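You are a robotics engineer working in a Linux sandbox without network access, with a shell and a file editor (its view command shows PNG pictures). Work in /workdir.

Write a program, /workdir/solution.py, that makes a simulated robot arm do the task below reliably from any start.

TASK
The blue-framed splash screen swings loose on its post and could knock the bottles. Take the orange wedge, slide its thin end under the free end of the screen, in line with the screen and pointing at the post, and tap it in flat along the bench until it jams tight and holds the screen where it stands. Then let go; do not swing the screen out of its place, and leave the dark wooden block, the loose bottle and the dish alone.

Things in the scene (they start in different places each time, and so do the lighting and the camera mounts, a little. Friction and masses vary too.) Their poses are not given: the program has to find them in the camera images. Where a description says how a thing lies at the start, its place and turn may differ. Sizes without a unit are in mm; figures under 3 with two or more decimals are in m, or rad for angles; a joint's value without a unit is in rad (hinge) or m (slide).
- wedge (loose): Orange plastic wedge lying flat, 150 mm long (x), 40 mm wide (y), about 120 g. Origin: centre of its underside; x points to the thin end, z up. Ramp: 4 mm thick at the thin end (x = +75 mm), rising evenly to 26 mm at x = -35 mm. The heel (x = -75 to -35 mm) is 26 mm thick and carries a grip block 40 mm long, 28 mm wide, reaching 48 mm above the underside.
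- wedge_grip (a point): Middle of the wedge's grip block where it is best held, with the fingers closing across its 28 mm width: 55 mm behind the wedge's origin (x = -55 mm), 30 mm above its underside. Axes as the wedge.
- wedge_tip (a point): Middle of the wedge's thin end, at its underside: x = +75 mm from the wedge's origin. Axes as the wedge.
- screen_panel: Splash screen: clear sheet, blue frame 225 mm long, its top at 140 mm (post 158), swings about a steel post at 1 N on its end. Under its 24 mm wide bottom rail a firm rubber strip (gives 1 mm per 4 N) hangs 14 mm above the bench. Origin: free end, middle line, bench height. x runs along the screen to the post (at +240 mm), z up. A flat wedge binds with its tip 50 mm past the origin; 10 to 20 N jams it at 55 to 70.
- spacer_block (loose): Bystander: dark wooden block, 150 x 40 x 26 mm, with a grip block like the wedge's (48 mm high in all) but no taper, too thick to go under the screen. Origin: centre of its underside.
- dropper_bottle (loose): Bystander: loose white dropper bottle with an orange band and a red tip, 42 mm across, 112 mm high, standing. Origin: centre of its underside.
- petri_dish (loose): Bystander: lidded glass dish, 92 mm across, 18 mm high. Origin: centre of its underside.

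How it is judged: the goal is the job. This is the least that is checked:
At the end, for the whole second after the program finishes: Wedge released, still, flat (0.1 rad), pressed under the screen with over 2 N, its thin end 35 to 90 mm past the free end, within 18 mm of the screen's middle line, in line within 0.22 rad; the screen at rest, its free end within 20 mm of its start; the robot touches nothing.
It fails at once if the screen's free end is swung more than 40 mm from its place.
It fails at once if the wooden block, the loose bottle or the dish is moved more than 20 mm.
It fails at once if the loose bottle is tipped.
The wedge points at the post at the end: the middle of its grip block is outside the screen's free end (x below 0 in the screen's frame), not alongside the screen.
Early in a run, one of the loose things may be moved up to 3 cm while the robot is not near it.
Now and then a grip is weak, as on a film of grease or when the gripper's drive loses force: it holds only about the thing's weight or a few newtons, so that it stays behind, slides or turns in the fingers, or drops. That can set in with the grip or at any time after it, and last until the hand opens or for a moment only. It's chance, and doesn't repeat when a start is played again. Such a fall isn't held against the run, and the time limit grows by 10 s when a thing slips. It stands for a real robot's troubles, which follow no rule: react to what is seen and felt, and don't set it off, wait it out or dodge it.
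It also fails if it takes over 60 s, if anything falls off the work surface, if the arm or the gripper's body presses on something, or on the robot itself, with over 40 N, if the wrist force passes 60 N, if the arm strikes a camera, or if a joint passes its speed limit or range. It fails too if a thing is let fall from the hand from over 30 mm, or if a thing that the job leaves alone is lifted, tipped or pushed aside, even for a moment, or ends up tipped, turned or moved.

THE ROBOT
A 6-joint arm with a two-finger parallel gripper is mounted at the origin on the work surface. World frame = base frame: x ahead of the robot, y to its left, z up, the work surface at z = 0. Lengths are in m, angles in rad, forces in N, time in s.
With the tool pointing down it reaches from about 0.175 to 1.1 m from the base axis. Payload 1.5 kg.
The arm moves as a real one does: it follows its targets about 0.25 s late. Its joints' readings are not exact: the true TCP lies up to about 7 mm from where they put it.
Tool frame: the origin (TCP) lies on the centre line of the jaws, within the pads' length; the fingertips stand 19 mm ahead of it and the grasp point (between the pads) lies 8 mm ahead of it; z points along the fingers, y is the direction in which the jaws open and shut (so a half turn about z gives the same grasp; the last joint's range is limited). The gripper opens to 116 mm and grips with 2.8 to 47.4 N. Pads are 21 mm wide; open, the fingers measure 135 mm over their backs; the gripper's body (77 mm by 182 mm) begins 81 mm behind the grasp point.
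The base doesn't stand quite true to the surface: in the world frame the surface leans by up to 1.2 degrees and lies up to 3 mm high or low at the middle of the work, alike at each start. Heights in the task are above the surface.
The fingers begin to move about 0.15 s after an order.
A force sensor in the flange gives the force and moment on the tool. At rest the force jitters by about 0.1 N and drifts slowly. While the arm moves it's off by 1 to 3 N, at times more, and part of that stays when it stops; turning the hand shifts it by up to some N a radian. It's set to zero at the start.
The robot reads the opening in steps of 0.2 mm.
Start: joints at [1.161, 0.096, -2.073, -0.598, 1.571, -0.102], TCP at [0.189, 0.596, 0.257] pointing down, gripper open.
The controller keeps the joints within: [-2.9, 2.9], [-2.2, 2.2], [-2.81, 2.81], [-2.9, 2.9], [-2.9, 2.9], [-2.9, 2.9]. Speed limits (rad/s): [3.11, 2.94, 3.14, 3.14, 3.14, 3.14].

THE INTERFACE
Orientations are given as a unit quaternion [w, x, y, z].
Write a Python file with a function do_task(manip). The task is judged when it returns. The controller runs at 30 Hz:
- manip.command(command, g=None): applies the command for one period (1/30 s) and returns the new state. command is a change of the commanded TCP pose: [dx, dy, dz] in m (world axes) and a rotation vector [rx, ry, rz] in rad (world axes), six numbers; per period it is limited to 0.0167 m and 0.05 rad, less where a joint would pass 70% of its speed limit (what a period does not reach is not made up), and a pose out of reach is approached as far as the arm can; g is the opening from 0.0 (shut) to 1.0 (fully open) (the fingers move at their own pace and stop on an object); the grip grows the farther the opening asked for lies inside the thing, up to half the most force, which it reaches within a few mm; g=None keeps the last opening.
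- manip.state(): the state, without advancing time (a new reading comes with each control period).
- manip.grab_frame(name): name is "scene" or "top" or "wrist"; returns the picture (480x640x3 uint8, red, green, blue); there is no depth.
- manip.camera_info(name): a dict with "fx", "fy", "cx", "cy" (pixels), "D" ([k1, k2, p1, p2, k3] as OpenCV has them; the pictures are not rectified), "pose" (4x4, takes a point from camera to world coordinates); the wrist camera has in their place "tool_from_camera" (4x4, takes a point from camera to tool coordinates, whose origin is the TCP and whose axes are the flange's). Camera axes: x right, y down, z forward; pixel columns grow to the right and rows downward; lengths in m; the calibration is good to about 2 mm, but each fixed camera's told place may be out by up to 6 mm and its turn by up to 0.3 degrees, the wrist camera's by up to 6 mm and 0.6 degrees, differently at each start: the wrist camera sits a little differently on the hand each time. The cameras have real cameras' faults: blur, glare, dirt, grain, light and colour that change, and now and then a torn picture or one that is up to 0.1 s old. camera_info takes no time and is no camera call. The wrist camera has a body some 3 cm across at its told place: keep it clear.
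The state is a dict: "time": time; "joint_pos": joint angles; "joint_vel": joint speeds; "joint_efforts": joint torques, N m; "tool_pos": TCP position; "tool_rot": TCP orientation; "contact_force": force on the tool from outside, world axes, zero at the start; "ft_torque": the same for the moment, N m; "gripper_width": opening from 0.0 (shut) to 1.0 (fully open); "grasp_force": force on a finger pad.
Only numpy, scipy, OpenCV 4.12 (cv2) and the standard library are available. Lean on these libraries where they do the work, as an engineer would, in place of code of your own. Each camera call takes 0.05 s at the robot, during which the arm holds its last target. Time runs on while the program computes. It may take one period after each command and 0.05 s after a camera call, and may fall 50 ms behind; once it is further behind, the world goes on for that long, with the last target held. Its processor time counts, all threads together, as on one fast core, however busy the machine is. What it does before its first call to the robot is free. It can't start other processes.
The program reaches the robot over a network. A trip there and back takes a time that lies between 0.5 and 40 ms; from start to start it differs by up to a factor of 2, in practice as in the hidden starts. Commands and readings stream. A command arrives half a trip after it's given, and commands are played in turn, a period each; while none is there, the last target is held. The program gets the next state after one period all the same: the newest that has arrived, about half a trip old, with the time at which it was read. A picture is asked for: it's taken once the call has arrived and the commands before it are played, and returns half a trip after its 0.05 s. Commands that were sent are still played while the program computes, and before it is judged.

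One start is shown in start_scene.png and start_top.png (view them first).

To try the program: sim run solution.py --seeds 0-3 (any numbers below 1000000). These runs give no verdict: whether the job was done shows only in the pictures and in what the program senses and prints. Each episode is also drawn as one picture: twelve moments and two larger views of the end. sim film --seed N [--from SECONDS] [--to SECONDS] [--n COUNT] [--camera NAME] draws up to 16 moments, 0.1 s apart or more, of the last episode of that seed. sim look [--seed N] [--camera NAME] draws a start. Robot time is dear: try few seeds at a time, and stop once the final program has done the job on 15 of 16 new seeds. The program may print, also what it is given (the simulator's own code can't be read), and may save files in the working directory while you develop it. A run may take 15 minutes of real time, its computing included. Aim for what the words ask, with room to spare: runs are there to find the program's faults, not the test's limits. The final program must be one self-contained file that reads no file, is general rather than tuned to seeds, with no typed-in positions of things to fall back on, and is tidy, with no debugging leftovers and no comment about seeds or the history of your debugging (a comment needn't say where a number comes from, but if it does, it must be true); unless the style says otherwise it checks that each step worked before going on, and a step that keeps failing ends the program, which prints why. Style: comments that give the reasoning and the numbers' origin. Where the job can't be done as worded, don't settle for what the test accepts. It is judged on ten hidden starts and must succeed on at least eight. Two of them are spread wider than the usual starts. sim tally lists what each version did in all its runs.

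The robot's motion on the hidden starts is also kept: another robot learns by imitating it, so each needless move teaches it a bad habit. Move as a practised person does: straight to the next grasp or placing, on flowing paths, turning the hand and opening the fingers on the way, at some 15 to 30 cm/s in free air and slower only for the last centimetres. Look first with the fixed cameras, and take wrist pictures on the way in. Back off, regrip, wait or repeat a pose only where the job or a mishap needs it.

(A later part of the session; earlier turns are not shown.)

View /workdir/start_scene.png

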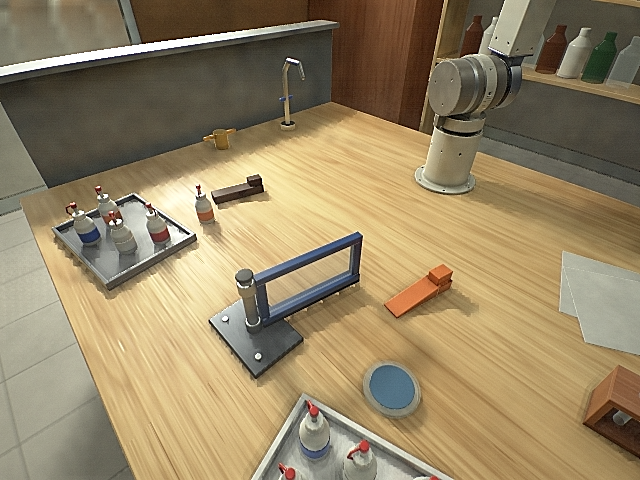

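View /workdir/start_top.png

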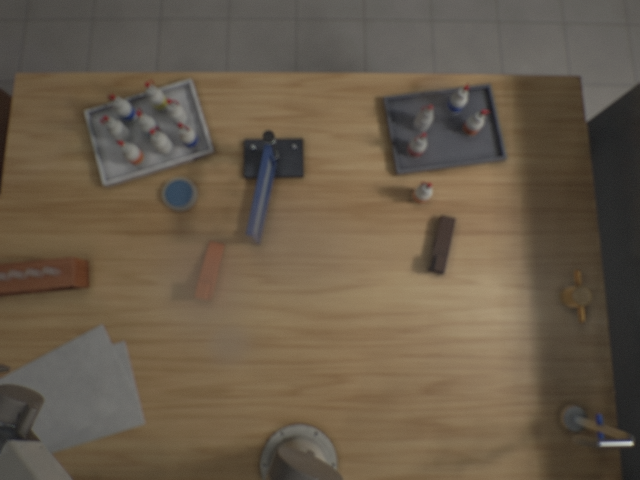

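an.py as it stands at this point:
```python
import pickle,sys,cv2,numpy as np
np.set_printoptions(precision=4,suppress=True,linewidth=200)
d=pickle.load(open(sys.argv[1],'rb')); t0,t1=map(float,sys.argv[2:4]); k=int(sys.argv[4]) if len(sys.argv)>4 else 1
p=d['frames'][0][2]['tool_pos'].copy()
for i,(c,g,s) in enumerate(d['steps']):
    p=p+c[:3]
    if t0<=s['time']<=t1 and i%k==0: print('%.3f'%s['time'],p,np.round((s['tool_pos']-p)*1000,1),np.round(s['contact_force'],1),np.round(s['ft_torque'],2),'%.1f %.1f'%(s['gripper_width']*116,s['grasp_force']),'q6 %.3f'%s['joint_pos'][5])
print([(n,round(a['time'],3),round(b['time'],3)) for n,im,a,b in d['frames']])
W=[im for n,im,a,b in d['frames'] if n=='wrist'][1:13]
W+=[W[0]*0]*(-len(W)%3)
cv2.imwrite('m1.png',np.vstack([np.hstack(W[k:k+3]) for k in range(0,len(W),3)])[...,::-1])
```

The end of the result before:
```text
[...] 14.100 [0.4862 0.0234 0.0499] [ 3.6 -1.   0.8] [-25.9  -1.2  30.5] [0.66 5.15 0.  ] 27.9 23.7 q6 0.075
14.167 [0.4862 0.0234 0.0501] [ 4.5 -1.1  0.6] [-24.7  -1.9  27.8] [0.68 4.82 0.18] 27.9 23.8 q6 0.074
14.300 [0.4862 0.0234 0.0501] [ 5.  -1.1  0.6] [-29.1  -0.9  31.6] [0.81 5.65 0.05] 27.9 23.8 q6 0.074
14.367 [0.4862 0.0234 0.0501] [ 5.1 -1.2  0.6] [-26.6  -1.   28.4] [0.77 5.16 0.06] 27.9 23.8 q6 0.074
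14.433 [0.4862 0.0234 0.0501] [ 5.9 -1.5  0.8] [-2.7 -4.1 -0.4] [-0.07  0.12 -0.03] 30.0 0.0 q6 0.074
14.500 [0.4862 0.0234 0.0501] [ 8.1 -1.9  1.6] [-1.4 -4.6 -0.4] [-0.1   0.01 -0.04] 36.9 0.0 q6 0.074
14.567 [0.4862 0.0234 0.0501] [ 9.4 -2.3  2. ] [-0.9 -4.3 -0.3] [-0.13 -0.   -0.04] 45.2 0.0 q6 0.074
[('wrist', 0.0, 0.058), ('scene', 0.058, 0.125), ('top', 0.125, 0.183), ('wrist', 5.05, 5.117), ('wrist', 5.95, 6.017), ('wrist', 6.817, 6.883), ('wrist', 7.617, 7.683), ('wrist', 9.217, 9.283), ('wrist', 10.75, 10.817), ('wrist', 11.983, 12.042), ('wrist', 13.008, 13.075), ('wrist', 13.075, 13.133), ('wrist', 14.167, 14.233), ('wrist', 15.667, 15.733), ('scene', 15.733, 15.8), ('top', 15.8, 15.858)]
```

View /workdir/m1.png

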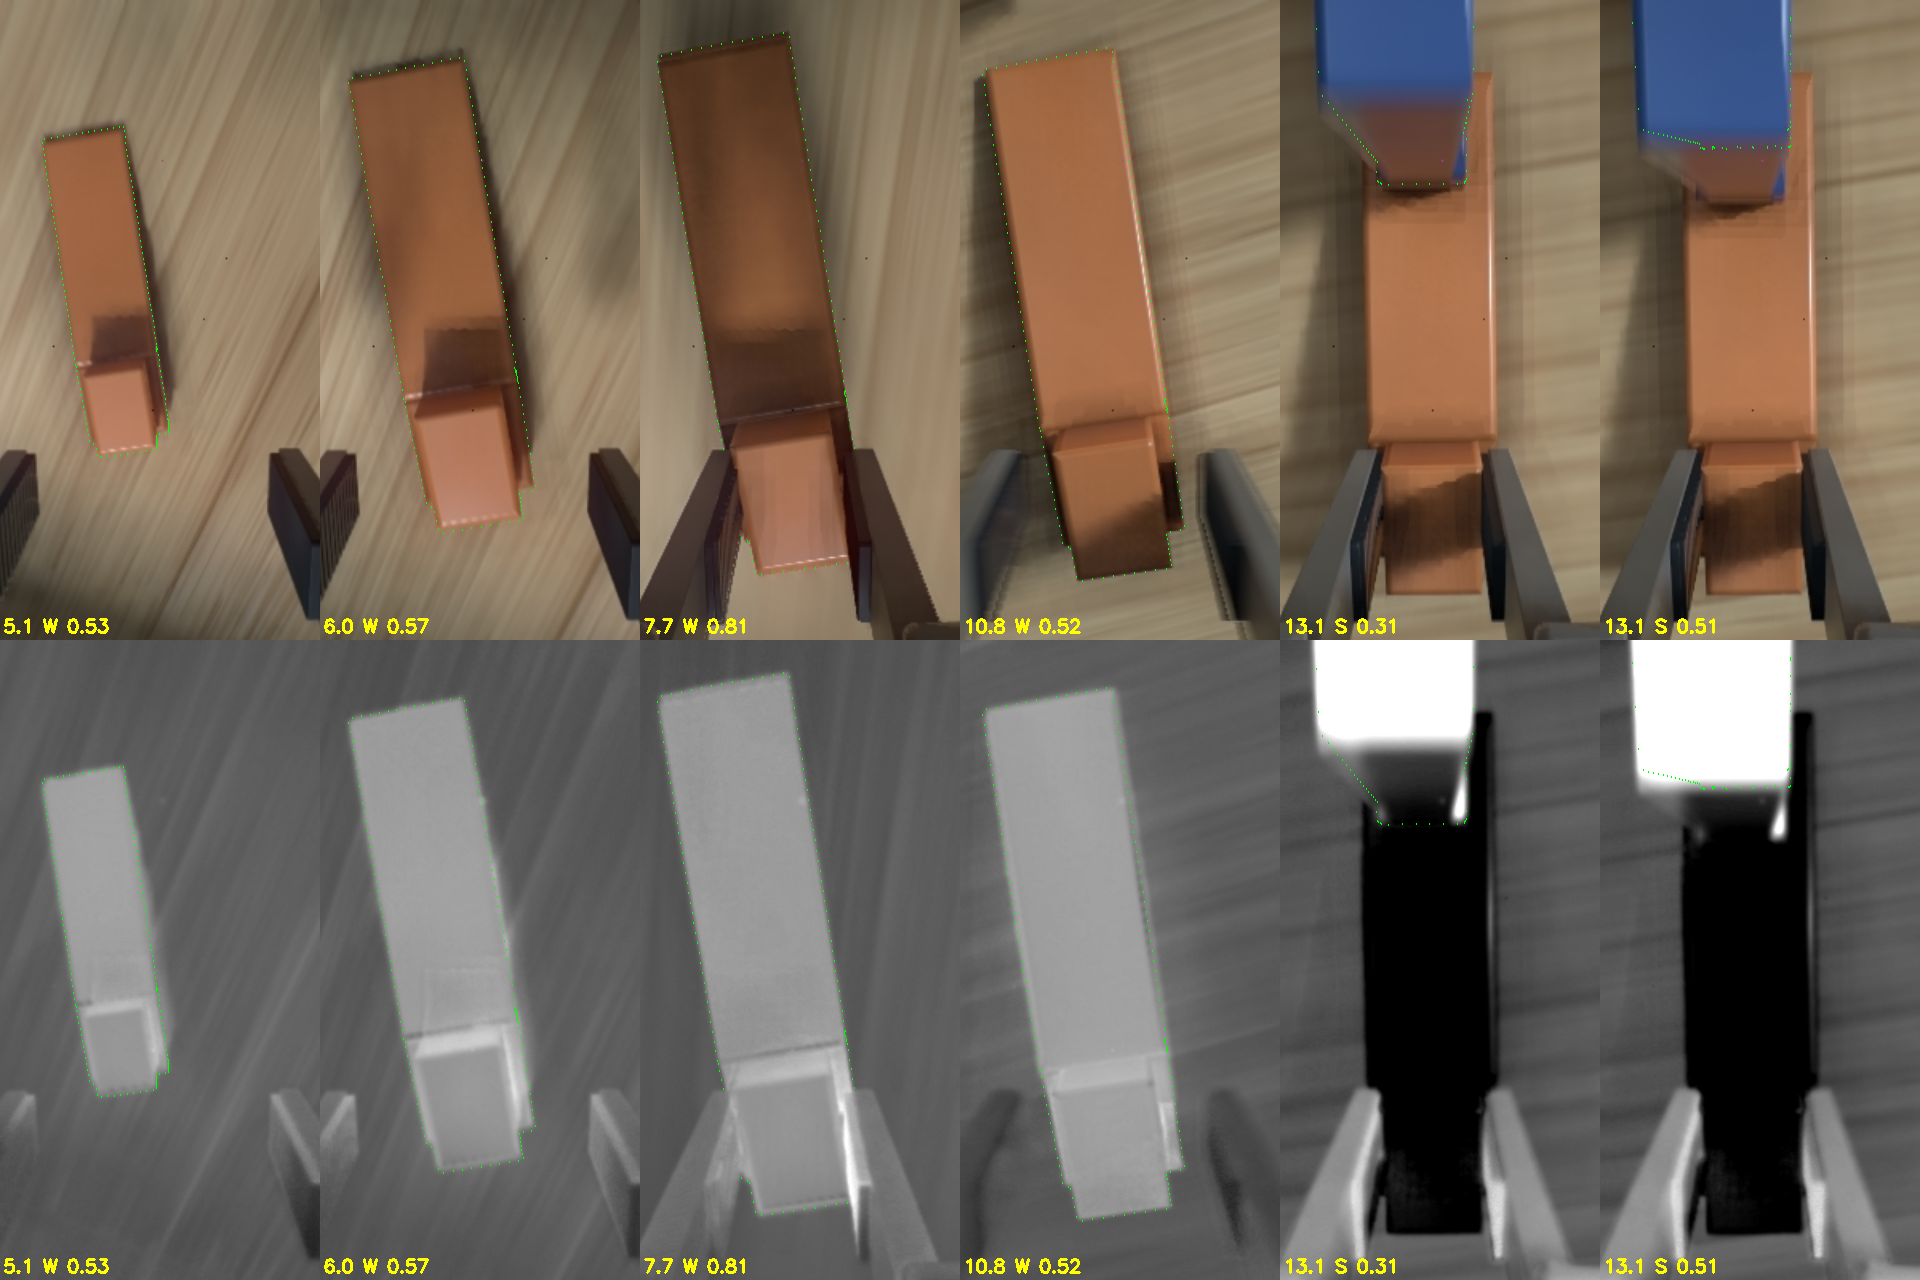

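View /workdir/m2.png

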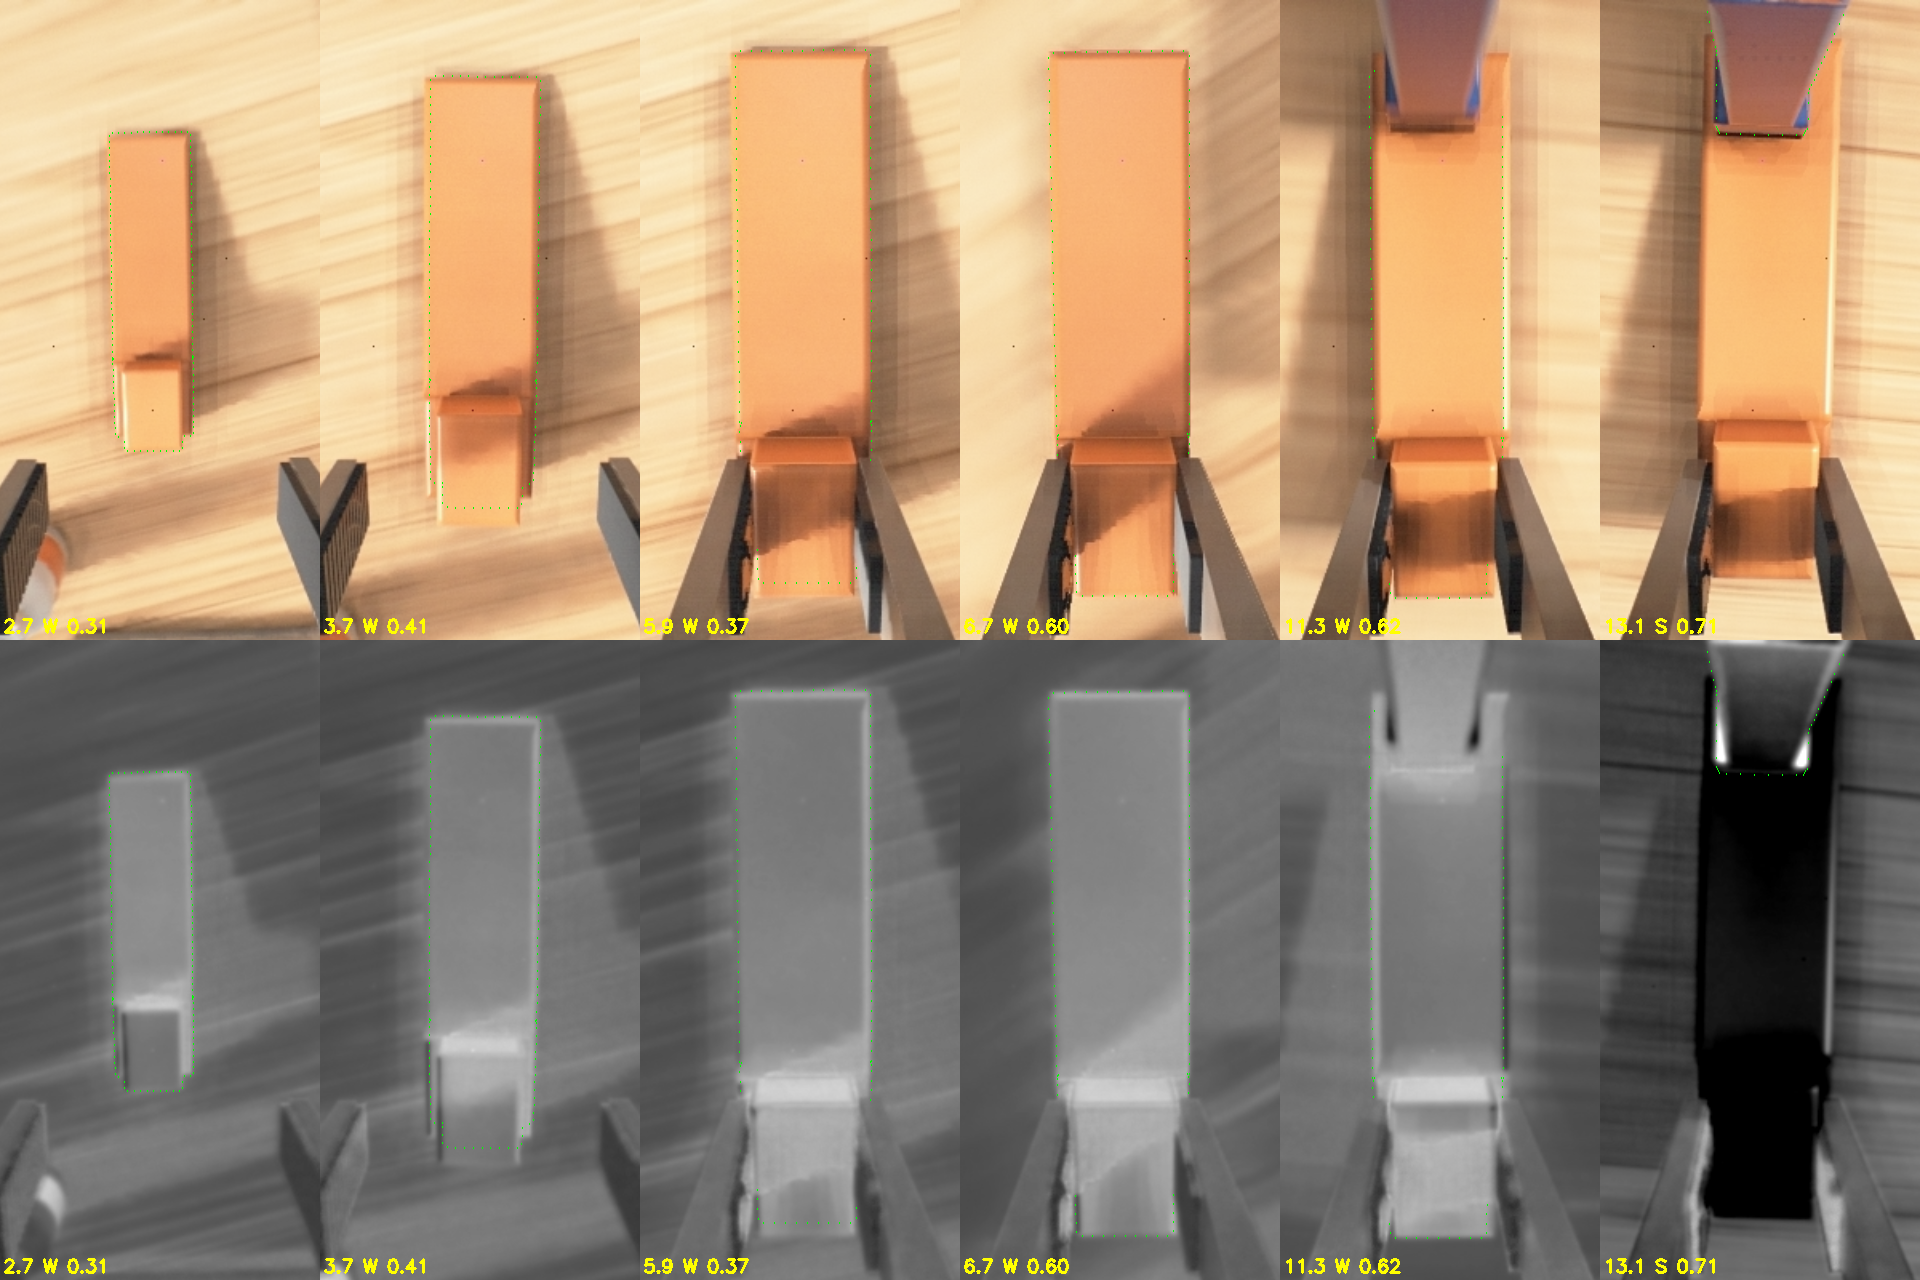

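```bash
cd /workdir; cat > lag.py <<'E'
import pickle,sys,numpy as np
from scipy.optimize import least_squares
np.set_printoptions(precision=3,suppress=True,linewidth=200)
d=pickle.load(open(sys.argv[1],'rb')); t0,t1=map(float,sys.argv[2:4])
p=d['frames'][0][2]['tool_pos'].copy()
for i,(c,g,s) in enumerate(d['steps']):
    p=p+c[:3]
    if t0<=s['time']<=t1 and i%2==0: print('%.3f'%s['time'],p,np.round(np.array(c[:3])*1000,1),'%.3f'%c[5],np.round((s['tool_pos']-p)*1000,1),s['joint_pos'],np.round(s['joint_vel'],1))
E
python3 lag.py data/run_315890.pkl 6.8 10.1; python3 an.py data/run_335211.pkl 9.6 14.5 2 | head -64
```

```text
6.917 [ 0.466 -0.499  0.044] [-0.   0.   0.8] -0.000 [0.1 0.7 0.3] [-0.913  0.562 -2.028 -1.018  1.572 -2.86 ] [ 0.  0. -0. -0. -0. -0.]
6.983 [ 0.466 -0.499  0.046] [-0.1  0.2  1.5] -0.001 [ 0.2  0.4 -2. ] [-0.913  0.562 -2.028 -1.018  1.572 -2.86 ] [-0.  0.  0.  0. -0. -0.]
7.050 [ 0.465 -0.497  0.051] [-0.5  1.   2.8] -0.005 [ 1.  -0.9 -7.1] [-0.913  0.562 -2.028 -1.018  1.572 -2.86 ] [ 0. -0. -0.  0.  0.  0.]
7.117 [ 0.463 -0.493  0.058] [-1.4  2.4  3.4] -0.012 [  3.2  -5.  -13.7] [-0.913  0.562 -2.028 -1.018  1.572 -2.86 ] [-0. -0.  0.  0. -0.  0.]
7.183 [ 0.459 -0.486  0.064] [-2.3  4.2  3.2] -0.020 [  7.2 -12.3 -19.2] [-0.913  0.56  -2.028 -1.016  1.572 -2.856] [ 0.  -0.1 -0.   0.1 -0.   0.1]
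7.250 [ 0.453 -0.475  0.07 ] [-3.2  5.7  2.8] -0.027 [ 11.9 -21.3 -21.8] [-0.913  0.551 -2.033 -1.01   1.572 -2.844] [ 0.  -0.2 -0.1  0.1 -0.   0.2]
7.317 [ 0.445 -0.462  0.075] [-3.9  7.1  2.3] -0.034 [ 16.9 -31.5 -21.2] [-0.913  0.535 -2.043 -1.005  1.572 -2.823] [ 0.  -0.3 -0.2  0.   0.   0.4]
7.383 [ 0.437 -0.446  0.079] [-4.4  8.   1.8] -0.038 [ 21.7 -42.2 -18.7] [-0.913  0.514 -2.06  -1.003  1.572 -2.79 ] [ 0.  -0.3 -0.3  0.   0.   0.6]
7.450 [ 0.428 -0.43   0.082] [-4.4  8.   1.3] -0.038 [ 25.  -50.8 -15.8] [-0.913  0.49  -2.083 -1.003  1.572 -2.745] [ 0.  -0.4 -0.4 -0.   0.   0.8]
7.517 [ 0.419 -0.414  0.084] [-4.4  8.   1. ] -0.038 [ 26.9 -56.  -13.2] [-0.911  0.463 -2.112 -1.003  1.572 -2.689] [ 0.  -0.4 -0.5 -0.  -0.   0.9]
7.583 [ 0.41  -0.398  0.086] [-4.4  8.   0.7] -0.038 [ 27.9 -58.4 -11.2] [-0.908  0.435 -2.145 -1.004  1.572 -2.624] [ 0.1 -0.4 -0.5 -0.1  0.   1. ]
7.717 [ 0.401 -0.382  0.087] [-4.4  8.   0.5] -0.038 [ 21.  -45.5  -6.1] [-0.899  0.378 -2.219 -1.02   1.572 -2.482] [ 0.1 -0.4 -0.5 -0.1 -0.   1. ]
7.783 [ 0.392 -0.366  0.087] [-4.4  8.   0.3] -0.038 [ 22.6 -48.4  -5. ] [-0.894  0.354 -2.252 -1.027  1.572 -2.42 ] [ 0.1 -0.3 -0.5 -0.1 -0.   0.9]
7.850 [ 0.383 -0.35   0.088] [-4.4  8.   0.2] -0.038 [ 25.2 -52.8  -3.9] [-0.89   0.332 -2.281 -1.036  1.572 -2.358] [ 0.1 -0.3 -0.4 -0.1  0.   1. ]
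7.917 [ 0.374 -0.334  0.088] [-4.4  8.   0.1] -0.038 [ 27.5 -56.7  -2.8] [-0.886  0.311 -2.311 -1.045  1.572 -2.291] [ 0.1 -0.3 -0.5 -0.1 -0.   1. ]
7.983 [ 0.366 -0.318  0.088] [-4.4  8.   0. ] -0.038 [ 29.1 -59.2  -1.9] [-0.881  0.287 -2.344 -1.055  1.572 -2.219] [ 0.1 -0.4 -0.5 -0.2 -0.   1.1]
8.050 [ 0.357 -0.302  0.088] [-4.2  8.1  0. ] -0.038 [ 29.7 -60.6  -1.2] [-0.875  0.262 -2.38  -1.065  1.572 -2.144] [ 0.1 -0.4 -0.5 -0.2 -0.   1.2]
8.117 [ 0.349 -0.286  0.088] [-4.   8.2  0. ] -0.038 [ 29.6 -61.6  -0.8] [-0.868  0.236 -2.417 -1.076  1.572 -2.065] [ 0.1 -0.4 -0.6 -0.2  0.   1.2]
8.183 [ 0.341 -0.269  0.088] [-3.8  8.3  0. ] -0.038 [ 28.9 -62.4  -0.5] [-0.86   0.21  -2.454 -1.086  1.572 -1.983] [ 0.1 -0.4 -0.6 -0.2  0.   1.2]
8.250 [ 0.334 -0.253  0.088] [-3.6  8.4 -0. ] -0.038 [ 28.  -63.1  -0.2] [-0.851  0.183 -2.491 -1.096  1.572 -1.899] [ 0.1 -0.4 -0.6 -0.1 -0.   1.3]
8.317 [ 0.327 -0.236  0.088] [-3.3  8.5  0. ] -0.038 [ 26.7 -63.9  -0.1] [-0.841  0.155 -2.527 -1.105  1.572 -1.813] [ 0.2 -0.4 -0.5 -0.1 -0.   1.3]
8.383 [ 0.321 -0.218  0.088] [-3.   8.6  0. ] -0.038 [ 25.1 -64.6   0.1] [-0.829  0.128 -2.563 -1.113  1.572 -1.725] [ 0.2 -0.4 -0.5 -0.1  0.   1.3]
8.450 [ 0.316 -0.201  0.088] [-2.6  8.8 -0. ] -0.038 [ 23.1 -65.5   0.2] [-0.816  0.099 -2.598 -1.12   1.572 -1.634] [ 0.2 -0.4 -0.5 -0.1 -0.   1.4]
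8.517 [ 0.311 -0.183  0.088] [-2.1  9.   0. ] -0.038 [ 20.9 -66.4   0.3] [-0.799  0.07  -2.632 -1.125  1.572 -1.541] [ 0.3 -0.4 -0.5 -0.1 -0.   1.4]
8.583 [ 0.308 -0.165  0.088] [-1.6  9.2  0. ] -0.038 [ 18.2 -67.5   0.3] [-0.78   0.041 -2.665 -1.129  1.572 -1.445] [ 0.3 -0.4 -0.5 -0.   0.   1.5]
8.650 [ 0.305 -0.146  0.088] [-1.   9.3  0. ] -0.038 [ 15.  -68.6   0.4] [-0.758  0.012 -2.696 -1.13   1.572 -1.345] [ 0.4 -0.4 -0.5 -0.   0.   1.5]
8.717 [ 0.305 -0.128  0.088] [-0.2  9.4  0. ] -0.037 [ 11.2 -69.6   0.5] [-0.731 -0.018 -2.725 -1.13   1.572 -1.241] [ 0.4 -0.4 -0.4 -0.   0.   1.6]
8.783 [ 0.306 -0.109  0.088] [0.7 9.3 0. ] -0.035 [  6.9 -70.5   0.9] [-0.7   -0.047 -2.751 -1.13   1.572 -1.133] [ 0.5 -0.4 -0.4  0.   0.   1.7]
8.850 [ 0.309 -0.09   0.088] [1.8 9.2 0. ] -0.033 [  2.9 -71.6   1.6] [-0.663 -0.072 -2.773 -1.13   1.572 -1.02 ] [ 0.6 -0.3 -0.3  0.   0.   1.7]
8.917 [ 0.314 -0.072  0.088] [2.9 8.9 0. ] -0.030 [ -1.3 -72.2   2.2] [-0.621 -0.092 -2.788 -1.125  1.572 -0.904] [ 0.7 -0.3 -0.2  0.1  0.   1.8]
8.983 [ 0.321 -0.055  0.088] [4.1 8.4 0. ] -0.026 [ -6.3 -72.    2.5] [-0.574 -0.107 -2.797 -1.119  1.572 -0.786] [ 0.7 -0.2 -0.1  0.1  0.   1.8]
9.050 [ 0.33  -0.039  0.088] [ 4.5  8.2 -0.2] -0.025 [-11.3 -71.2   3. ] [-0.523 -0.115 -2.801 -1.115  1.572 -0.669] [ 0.8 -0.1 -0.   0.   0.   1.7]
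9.117 [ 0.339 -0.022  0.087] [ 4.5  8.2 -0.5] -0.025 [-15.3 -70.5   3.9] [-0.471 -0.117 -2.802 -1.114  1.572 -0.554] [ 0.8  0.  -0.   0.  -0.   1.7]
9.183 [ 0.348 -0.006  0.085] [ 4.5  8.2 -1. ] -0.024 [-20.  -69.2   5. ] [-0.417 -0.115 -2.802 -1.114  1.572 -0.442] [ 0.8  0.1  0.  -0.   0.   1.6]
9.317 [0.357 0.009 0.083] [ 4.   7.3 -1.5] -0.022 [-17.9 -50.4   4.6] [-0.311 -0.089 -2.788 -1.116  1.573 -0.233] [ 0.7  0.3  0.2 -0.1  0.   1.4]
9.383 [0.363 0.022 0.079] [ 3.2  5.9 -2.1] -0.018 [-18.  -49.5   7.7] [-0.268 -0.07  -2.777 -1.124  1.573 -0.15 ] [ 0.6  0.3  0.2 -0.1  0.   1.2]
9.450 [0.369 0.031 0.074] [ 2.4  4.4 -2.7] -0.013 [-17.  -47.4  11.7] [-0.23  -0.051 -2.766 -1.133  1.573 -0.074] [ 0.5  0.3  0.2 -0.2  0.   1.1]
9.517 [0.372 0.038 0.068] [ 1.5  2.7 -3.1] -0.008 [-14.4 -42.5  16. ] [-0.195 -0.028 -2.755 -1.145  1.573 -0.003] [ 0.5  0.4  0.2 -0.2  0.   1. ]
9.583 [0.374 0.04  0.062] [ 0.6  1.1 -2.8] -0.003 [-10.2 -34.9  19.1] [-0.163 -0.001 -2.743 -1.162  1.574  0.06 ] [ 0.4  0.4  0.2 -0.3  0.   0.9]
9.650 [0.374 0.041 0.058] [ 0.1  0.2 -1.7] -0.001 [ -5.6 -26.4  19.2] [-0.136  0.029 -2.733 -1.182  1.574  0.114] [ 0.4  0.5  0.1 -0.3  0.   0.7]
9.717 [0.374 0.041 0.057] [ 0.   0.  -0.7] -0.000 [ -1.9 -19.3  15.9] [-0.116  0.059 -2.725 -1.204  1.574  0.154] [ 0.3  0.4  0.1 -0.3  0.   0.5]
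9.783 [0.374 0.041 0.055] [ 0.  -0.  -0.7] -0.000 [  0.2 -14.2  12.5] [-0.101  0.086 -2.719 -1.223  1.574  0.183] [ 0.2  0.4  0.1 -0.3  0.   0.4]
9.850 [0.374 0.041 0.054] [ 0.   0.  -0.7] 0.000 [  1.4 -10.8   9.8] [-0.092  0.108 -2.715 -1.239  1.574  0.203] [ 0.1  0.3  0.  -0.2  0.   0.2]
9.917 [0.374 0.041 0.053] [ 0.   0.  -0.7] 0.000 [ 3.  -8.5  8.5] [-0.085  0.124 -2.712 -1.254  1.575  0.216] [ 0.1  0.2  0.  -0.2  0.   0.2]
9.983 [0.374 0.041 0.051] [ 0.   0.  -0.7] 0.000 [ 4.9 -7.   8.1] [-0.081  0.137 -2.709 -1.266  1.575  0.225] [ 0.1  0.2  0.  -0.2  0.   0.1]
10.050 [0.374 0.041 0.05 ] [ 0.   0.  -0.7] -0.000 [ 6.7 -5.8  8. ] [-0.078  0.147 -2.706 -1.276  1.575  0.23 ] [ 0.   0.1  0.  -0.1  0.   0.1]
9.625 [ 0.4199 -0.0371  0.0487] [-0.   1.2  6.5] [ 8.  -7.4 -0.8] [-0.26 -0.24 -0.09] 27.9 23.8 q6 -0.304
9.692 [ 0.4199 -0.0371  0.0474] [0.  0.9 6.4] [ 7.7 -7.6 -1.2] [-0.26 -0.23 -0.08] 27.9 23.8 q6 -0.304
9.758 [ 0.4199 -0.0371  0.046 ] [0.1 0.7 6.2] [ 7.6 -7.8 -1.1] [-0.27 -0.24 -0.08] 27.9 23.8 q6 -0.303
9.825 [ 0.4199 -0.0371  0.0447] [0.1 0.6 6.1] [ 7.9 -7.7 -1.2] [-0.25 -0.24 -0.08] 27.9 23.8 q6 -0.303
9.892 [ 0.4199 -0.0371  0.0434] [0.2 0.5 6.1] [ 7.1 -7.8 -1.1] [-0.27 -0.23 -0.09] 27.9 23.8 q6 -0.303
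9.958 [ 0.4199 -0.0371  0.042 ] [0.2 0.5 6.1] [ 7.4 -7.8 -1. ] [-0.26 -0.23 -0.1 ] 27.9 23.8 q6 -0.303
10.025 [ 0.4199 -0.0371  0.0407] [0.2 0.5 6. ] [ 7.3 -7.3 -1.8] [-0.27 -0.22 -0.11] 27.9 23.8 q6 -0.303
10.092 [ 0.4199 -0.0371  0.0393] [0.2 0.4 6. ] [ 7.6 -7.4 -0.9] [-0.25 -0.24 -0.09] 27.9 23.8 q6 -0.303
10.158 [ 0.4199 -0.0371  0.038 ] [0.2 0.4 6. ] [ 7.7 -7.  -1.2] [-0.26 -0.24 -0.09] 27.9 23.8 q6 -0.303
10.225 [ 0.4206 -0.0367  0.0437] [ 0.9 -0.2  0. ] [ 1.9 -6.4 18.5] [ 0.24  1.17 -0.01] 27.9 27.6 q6 -0.303
10.292 [ 0.4219 -0.0367  0.0439] [ 0.9 -0.6 -0.3] [ 0.2 -6.7 27.7] [0.5  1.65 0.02] 27.9 30.7 q6 -0.303
10.358 [ 0.4259 -0.0365  0.0441] [-2.6 -0.9 -0.4] [ 3.3 -6.9 15.6] [ 0.24  0.99 -0.03] 27.9 29.4 q6 -0.303
10.425 [ 0.4312 -0.0362  0.0443] [-7.7 -1.3 -0.6] [ 3.1 -7.  14.4] [ 0.12  1.02 -0.01] 27.9 29.3 q6 -0.302
10.492 [ 0.4366 -0.0359  0.0445] [-12.1  -1.8  -0.7] [ 4.3 -7.2  9.4] [ 0.02  0.6  -0.05] 27.9 28.7 q6 -0.301
10.558 [ 0.4419 -0.0355  0.0447] [-15.6  -2.6  -0.8] [ 7.  -7.3 -1.4] [-0.24 -0.18 -0.1 ] 27.9 27.5 q6 -0.299
10.625 [ 0.4472 -0.0352  0.0446] [-17.5  -3.5   0.1] [ 7.4 -8.  -1.1] [-0.28 -0.2  -0.08] 27.9 27.5 q6 -0.296
10.692 [ 0.4525 -0.0349  0.0446] [-18.3  -3.7   1. ] [ 7.7 -7.8 -0.7] [-0.27 -0.21 -0.08] 27.9 27.5 q6 -0.293
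10.758 [ 0.4578 -0.0345  0.0445] [-18.6  -3.3   1.5] [ 6.6 -8.2 -0.8] [-0.26 -0.22 -0.07] 27.9 27.5 q6 -0.290
10.825 [ 0.4631 -0.0342  0.0445] [-18.8  -2.8   1.6] [ 7.1 -8.4 -1.4] [-0.26 -0.22 -0.08] 27.9 27.5 q6 -0.287
10.892 [ 0.4684 -0.0338  0.0444] [-19.2  -2.2   1.4] [ 7.6 -7.9 -1.2] [-0.25 -0.23 -0.08] 27.9 27.5 q6 -0.284
10.958 [ 0.4738 -0.0335  0.0443] [-19.6  -1.7   1.3] [ 7.9 -7.5 -1.9] [-0.26 -0.21 -0.09] 27.9 27.5 q6 -0.281
11.025 [ 0.4791 -0.0331  0.0443] [-19.8  -1.4   1.1] [ 7.4 -7.9 -1.2] [-0.26 -0.22 -0.09] 27.9 27.5 q6 -0.278
11.092 [ 0.4844 -0.0328  0.0442] [-20.   -1.2   1.1] [ 7.3 -8.  -1.6] [-0.26 -0.2  -0.08] 27.9 27.5 q6 -0.274
11.158 [ 0.4883 -0.0325  0.0441] [-18.7  -1.    1.1] [ 6.6 -7.1 -1.8] [-0.26 -0.23 -0.08] 27.9 27.5 q6 -0.271
11.225 [ 0.4897 -0.0324  0.0441] [-14.8  -0.7   1.1] [ 7.4 -7.4 -1.4] [-0.26 -0.22 -0.08] 27.9 27.5 q6 -0.268
11.425 [ 0.4897 -0.0324  0.044 ] [-3.5  0.1  1. ] [ 7.7 -7.9 -2. ] [-0.26 -0.25 -0.09] 27.9 27.5 q6 -0.262
11.492 [ 0.4897 -0.0324  0.044 ] [-2.2  0.2  0.9] [ 7.3 -7.4 -1.8] [-0.25 -0.23 -0.09] 27.9 27.5 q6 -0.261
11.558 [ 0.4897 -0.0324  0.044 ] [-1.5  0.3  0.8] [ 7.2 -7.7 -1.3] [-0.27 -0.24 -0.07] 27.9 27.5 q6 -0.261
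11.625 [ 0.4897 -0.0324  0.044 ] [-0.9  0.2  0.9] [ 7.1 -7.6  0.3] [-0.26 -0.25 -0.08] 32.3 0.0 q6 -0.260
11.692 [ 0.4897 -0.0324  0.044 ] [-0.3  0.2  1.1] [ 7.1 -7.6  0.2] [-0.27 -0.26 -0.09] 40.1 0.0 q6 -0.260
11.758 [ 0.4897 -0.0324  0.044 ] [-0.   0.2  1.1] [ 7.4 -7.5  0.1] [-0.27 -0.27 -0.08] 48.4 0.0 q6 -0.260
11.892 [ 0.4882 -0.0324  0.0442] [1.5 0.2 0.8] [ 7.9 -7.7 -0.3] [-0.26 -0.26 -0.08] 65.5 0.0 q6 -0.260
11.958 [ 0.4846 -0.0323  0.0445] [5.2 0.2 0.4] [ 7.7 -7.5 -0.2] [-0.26 -0.27 -0.09] 69.0 0.0 q6 -0.260
12.025 [ 0.4831 -0.0323  0.0447] [6.7 0.1 0.2] [ 7.4 -7.6 -0.3] [-0.27 -0.26 -0.09] 69.7 0.0 q6 -0.260
12.092 [ 0.4831 -0.0323  0.0447] [6.7 0.1 0.2] [ 7.8 -7.3  0.1] [-0.26 -0.25 -0.09] 69.9 0.0 q6 -0.264
12.158 [ 0.4831 -0.0323  0.0447] [6.4 0.2 0.1] [ 7.8 -7.2 -0.1] [-0.27 -0.29 -0.1 ] 69.9 0.0 q6 -0.268
12.225 [ 0.4831 -0.0323  0.0447] [ 4.8  0.5 -0.4] [ 7.4 -7.2  0.1] [-0.26 -0.26 -0.09] 68.6 0.0 q6 -0.271
12.292 [ 0.4831 -0.0323  0.0447] [ 2.8  0.9 -0.7] [ 7.4 -7.2 -0.2] [-0.24 -0.25 -0.09] 61.9 0.0 q6 -0.273
12.358 [ 0.4831 -0.0323  0.0447] [ 1.2  1.2 -0.7] [ 7.7 -7.1 -0.3] [-0.24 -0.25 -0.1 ] 53.8 0.0 q6 -0.275
12.425 [ 0.4831 -0.0323  0.0447] [ 0.3  1.4 -0.5] [ 7.5 -7.1 -0.4] [-0.25 -0.26 -0.09] 45.0 0.0 q6 -0.276
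12.492 [ 0.4831 -0.0323  0.0447] [ 0.2  1.4 -0.1] [ 7.7 -7.   0.2] [-0.25 -0.28 -0.09] 36.5 0.0 q6 -0.277
12.558 [ 0.4831 -0.0323  0.0447] [0.4 1.4 0.4] [ 8.2 -6.8  0.6] [-0.12 -0.36  0.05] 28.1 23.9 q6 -0.277
12.692 [ 0.4827 -0.0324  0.0446] [0.4 1.6 0.4] [ 7.7 -7.4 -1.1] [-0.25 -0.32 -0.09] 28.1 23.3 q6 -0.278
12.758 [ 0.4806 -0.0336  0.0446] [2.5 2.7 0.6] [ 7.8 -7.2 -0.9] [-0.23 -0.25 -0.08] 28.1 23.3 q6 -0.278
12.825 [ 0.4808 -0.0346  0.0445] [2.2 3.7 0.8] [ 8.  -7.  -1.3] [-0.24 -0.28 -0.08] 28.1 23.3 q6 -0.279
12.892 [ 0.4844 -0.0349  0.0444] [-1.9  3.5  0.9] [ 7.7 -7.3 -1.3] [-0.23 -0.26 -0.08] 28.1 23.3 q6 -0.282
12.958 [ 0.4885 -0.0348  0.0443] [-6.6  2.6  0.9] [ 7.8 -7.4 -0.9] [-0.25 -0.24 -0.08] 28.1 23.3 q6 -0.285
13.025 [ 0.4899 -0.0347  0.0442] [-8.   1.9  1. ] [ 7.8 -7.7 -1.4] [-0.25 -0.27 -0.08] 28.1 23.3 q6 -0.288
13.158 [ 0.4902 -0.0345  0.0441] [-7.1  1.1  1.6] [ 7.4 -7.2 -1.3] [-0.25 -0.2  -0.08] 28.1 23.3 q6 -0.291
13.225 [ 0.4925 -0.0332  0.044 ] [-6.9 -0.7  2.4] [ 7.1 -7.6 -1.4] [-0.25 -0.21 -0.09] 28.1 23.3 q6 -0.292
13.292 [ 0.4957 -0.0321  0.0439] [-7.5 -2.3  2.8] [ 7.3 -7.4 -1.4] [-0.27 -0.23 -0.08] 28.1 23.3 q6 -0.292
13.358 [ 0.4989 -0.0313  0.0438] [-8.9 -3.5  2.5] [ 7.2 -7.2 -1.4] [-0.25 -0.2  -0.09] 28.1 23.3 q6 -0.292
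13.425 [ 0.5022 -0.0308  0.0437] [-10.4  -4.4   2. ] [ 7.  -6.9 -1.1] [-0.25 -0.18 -0.08] 28.1 23.3 q6 -0.292
13.492 [ 0.5055 -0.0304  0.0436] [-11.3  -4.6   1.6] [ 6.4 -7.1 -1.5] [-0.26 -0.19 -0.07] 28.1 23.3 q6 -0.290
13.558 [ 0.5068 -0.0303  0.0435] [-9.9 -3.9  1.5] [ 6.2 -7.6  0.9] [-0.26 -0.08 -0.06] 28.1 23.3 q6 -0.288
13.625 [ 0.5118 -0.03    0.0435] [-11.6  -3.3   1.6] [ 6.4 -7.8  0.6] [-0.28 -0.1  -0.08] 28.1 23.3 q6 -0.286
13.692 [ 0.5118 -0.03    0.0434] [-8.6 -2.2  1.6] [ 5.  -7.7  4.4] [-0.3   0.31 -0.08] 28.1 23.3 q6 -0.284
13.758 [ 0.5118 -0.03    0.0434] [-5.7 -1.4  1.5] [ 2.1 -8.6  8.6] [-0.33  0.96 -0.09] 28.1 23.4 q6 -0.282
13.825 [ 0.5118 -0.03    0.0435] [-3.4 -0.9  1.4] [-0.8 -8.8 12.1] [-0.33  1.51 -0.08] 28.1 23.4 q6 -0.281
13.892 [ 0.5118 -0.03    0.0437] [-2.  -0.7  1.2] [-2.4 -8.6 14.6] [-0.3   1.89 -0.08] 28.1 23.4 q6 -0.280
14.025 [ 0.5168 -0.0296  0.0439] [-5.7 -0.8  1. ] [-4.1 -9.  16.3] [-0.37  2.19 -0.08] 28.1 23.4 q6 -0.279
14.092 [ 0.5168 -0.0296  0.0441] [-5.2 -0.7  0.8] [-5.  -8.9 17. ] [-0.35  2.31 -0.08] 28.1 23.4 q6 -0.279
14.158 [ 0.5168 -0.0296  0.0443] [-4.2 -0.6  0.6] [-5.6 -8.5 17.4] [-0.33  2.51 -0.08] 28.1 23.4 q6 -0.278
14.225 [ 0.5168 -0.0296  0.0445] [-3.  -0.4  0.4] [-6.5 -8.5 17.5] [-0.34  2.68 -0.09] 28.1 23.4 q6 -0.278
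```

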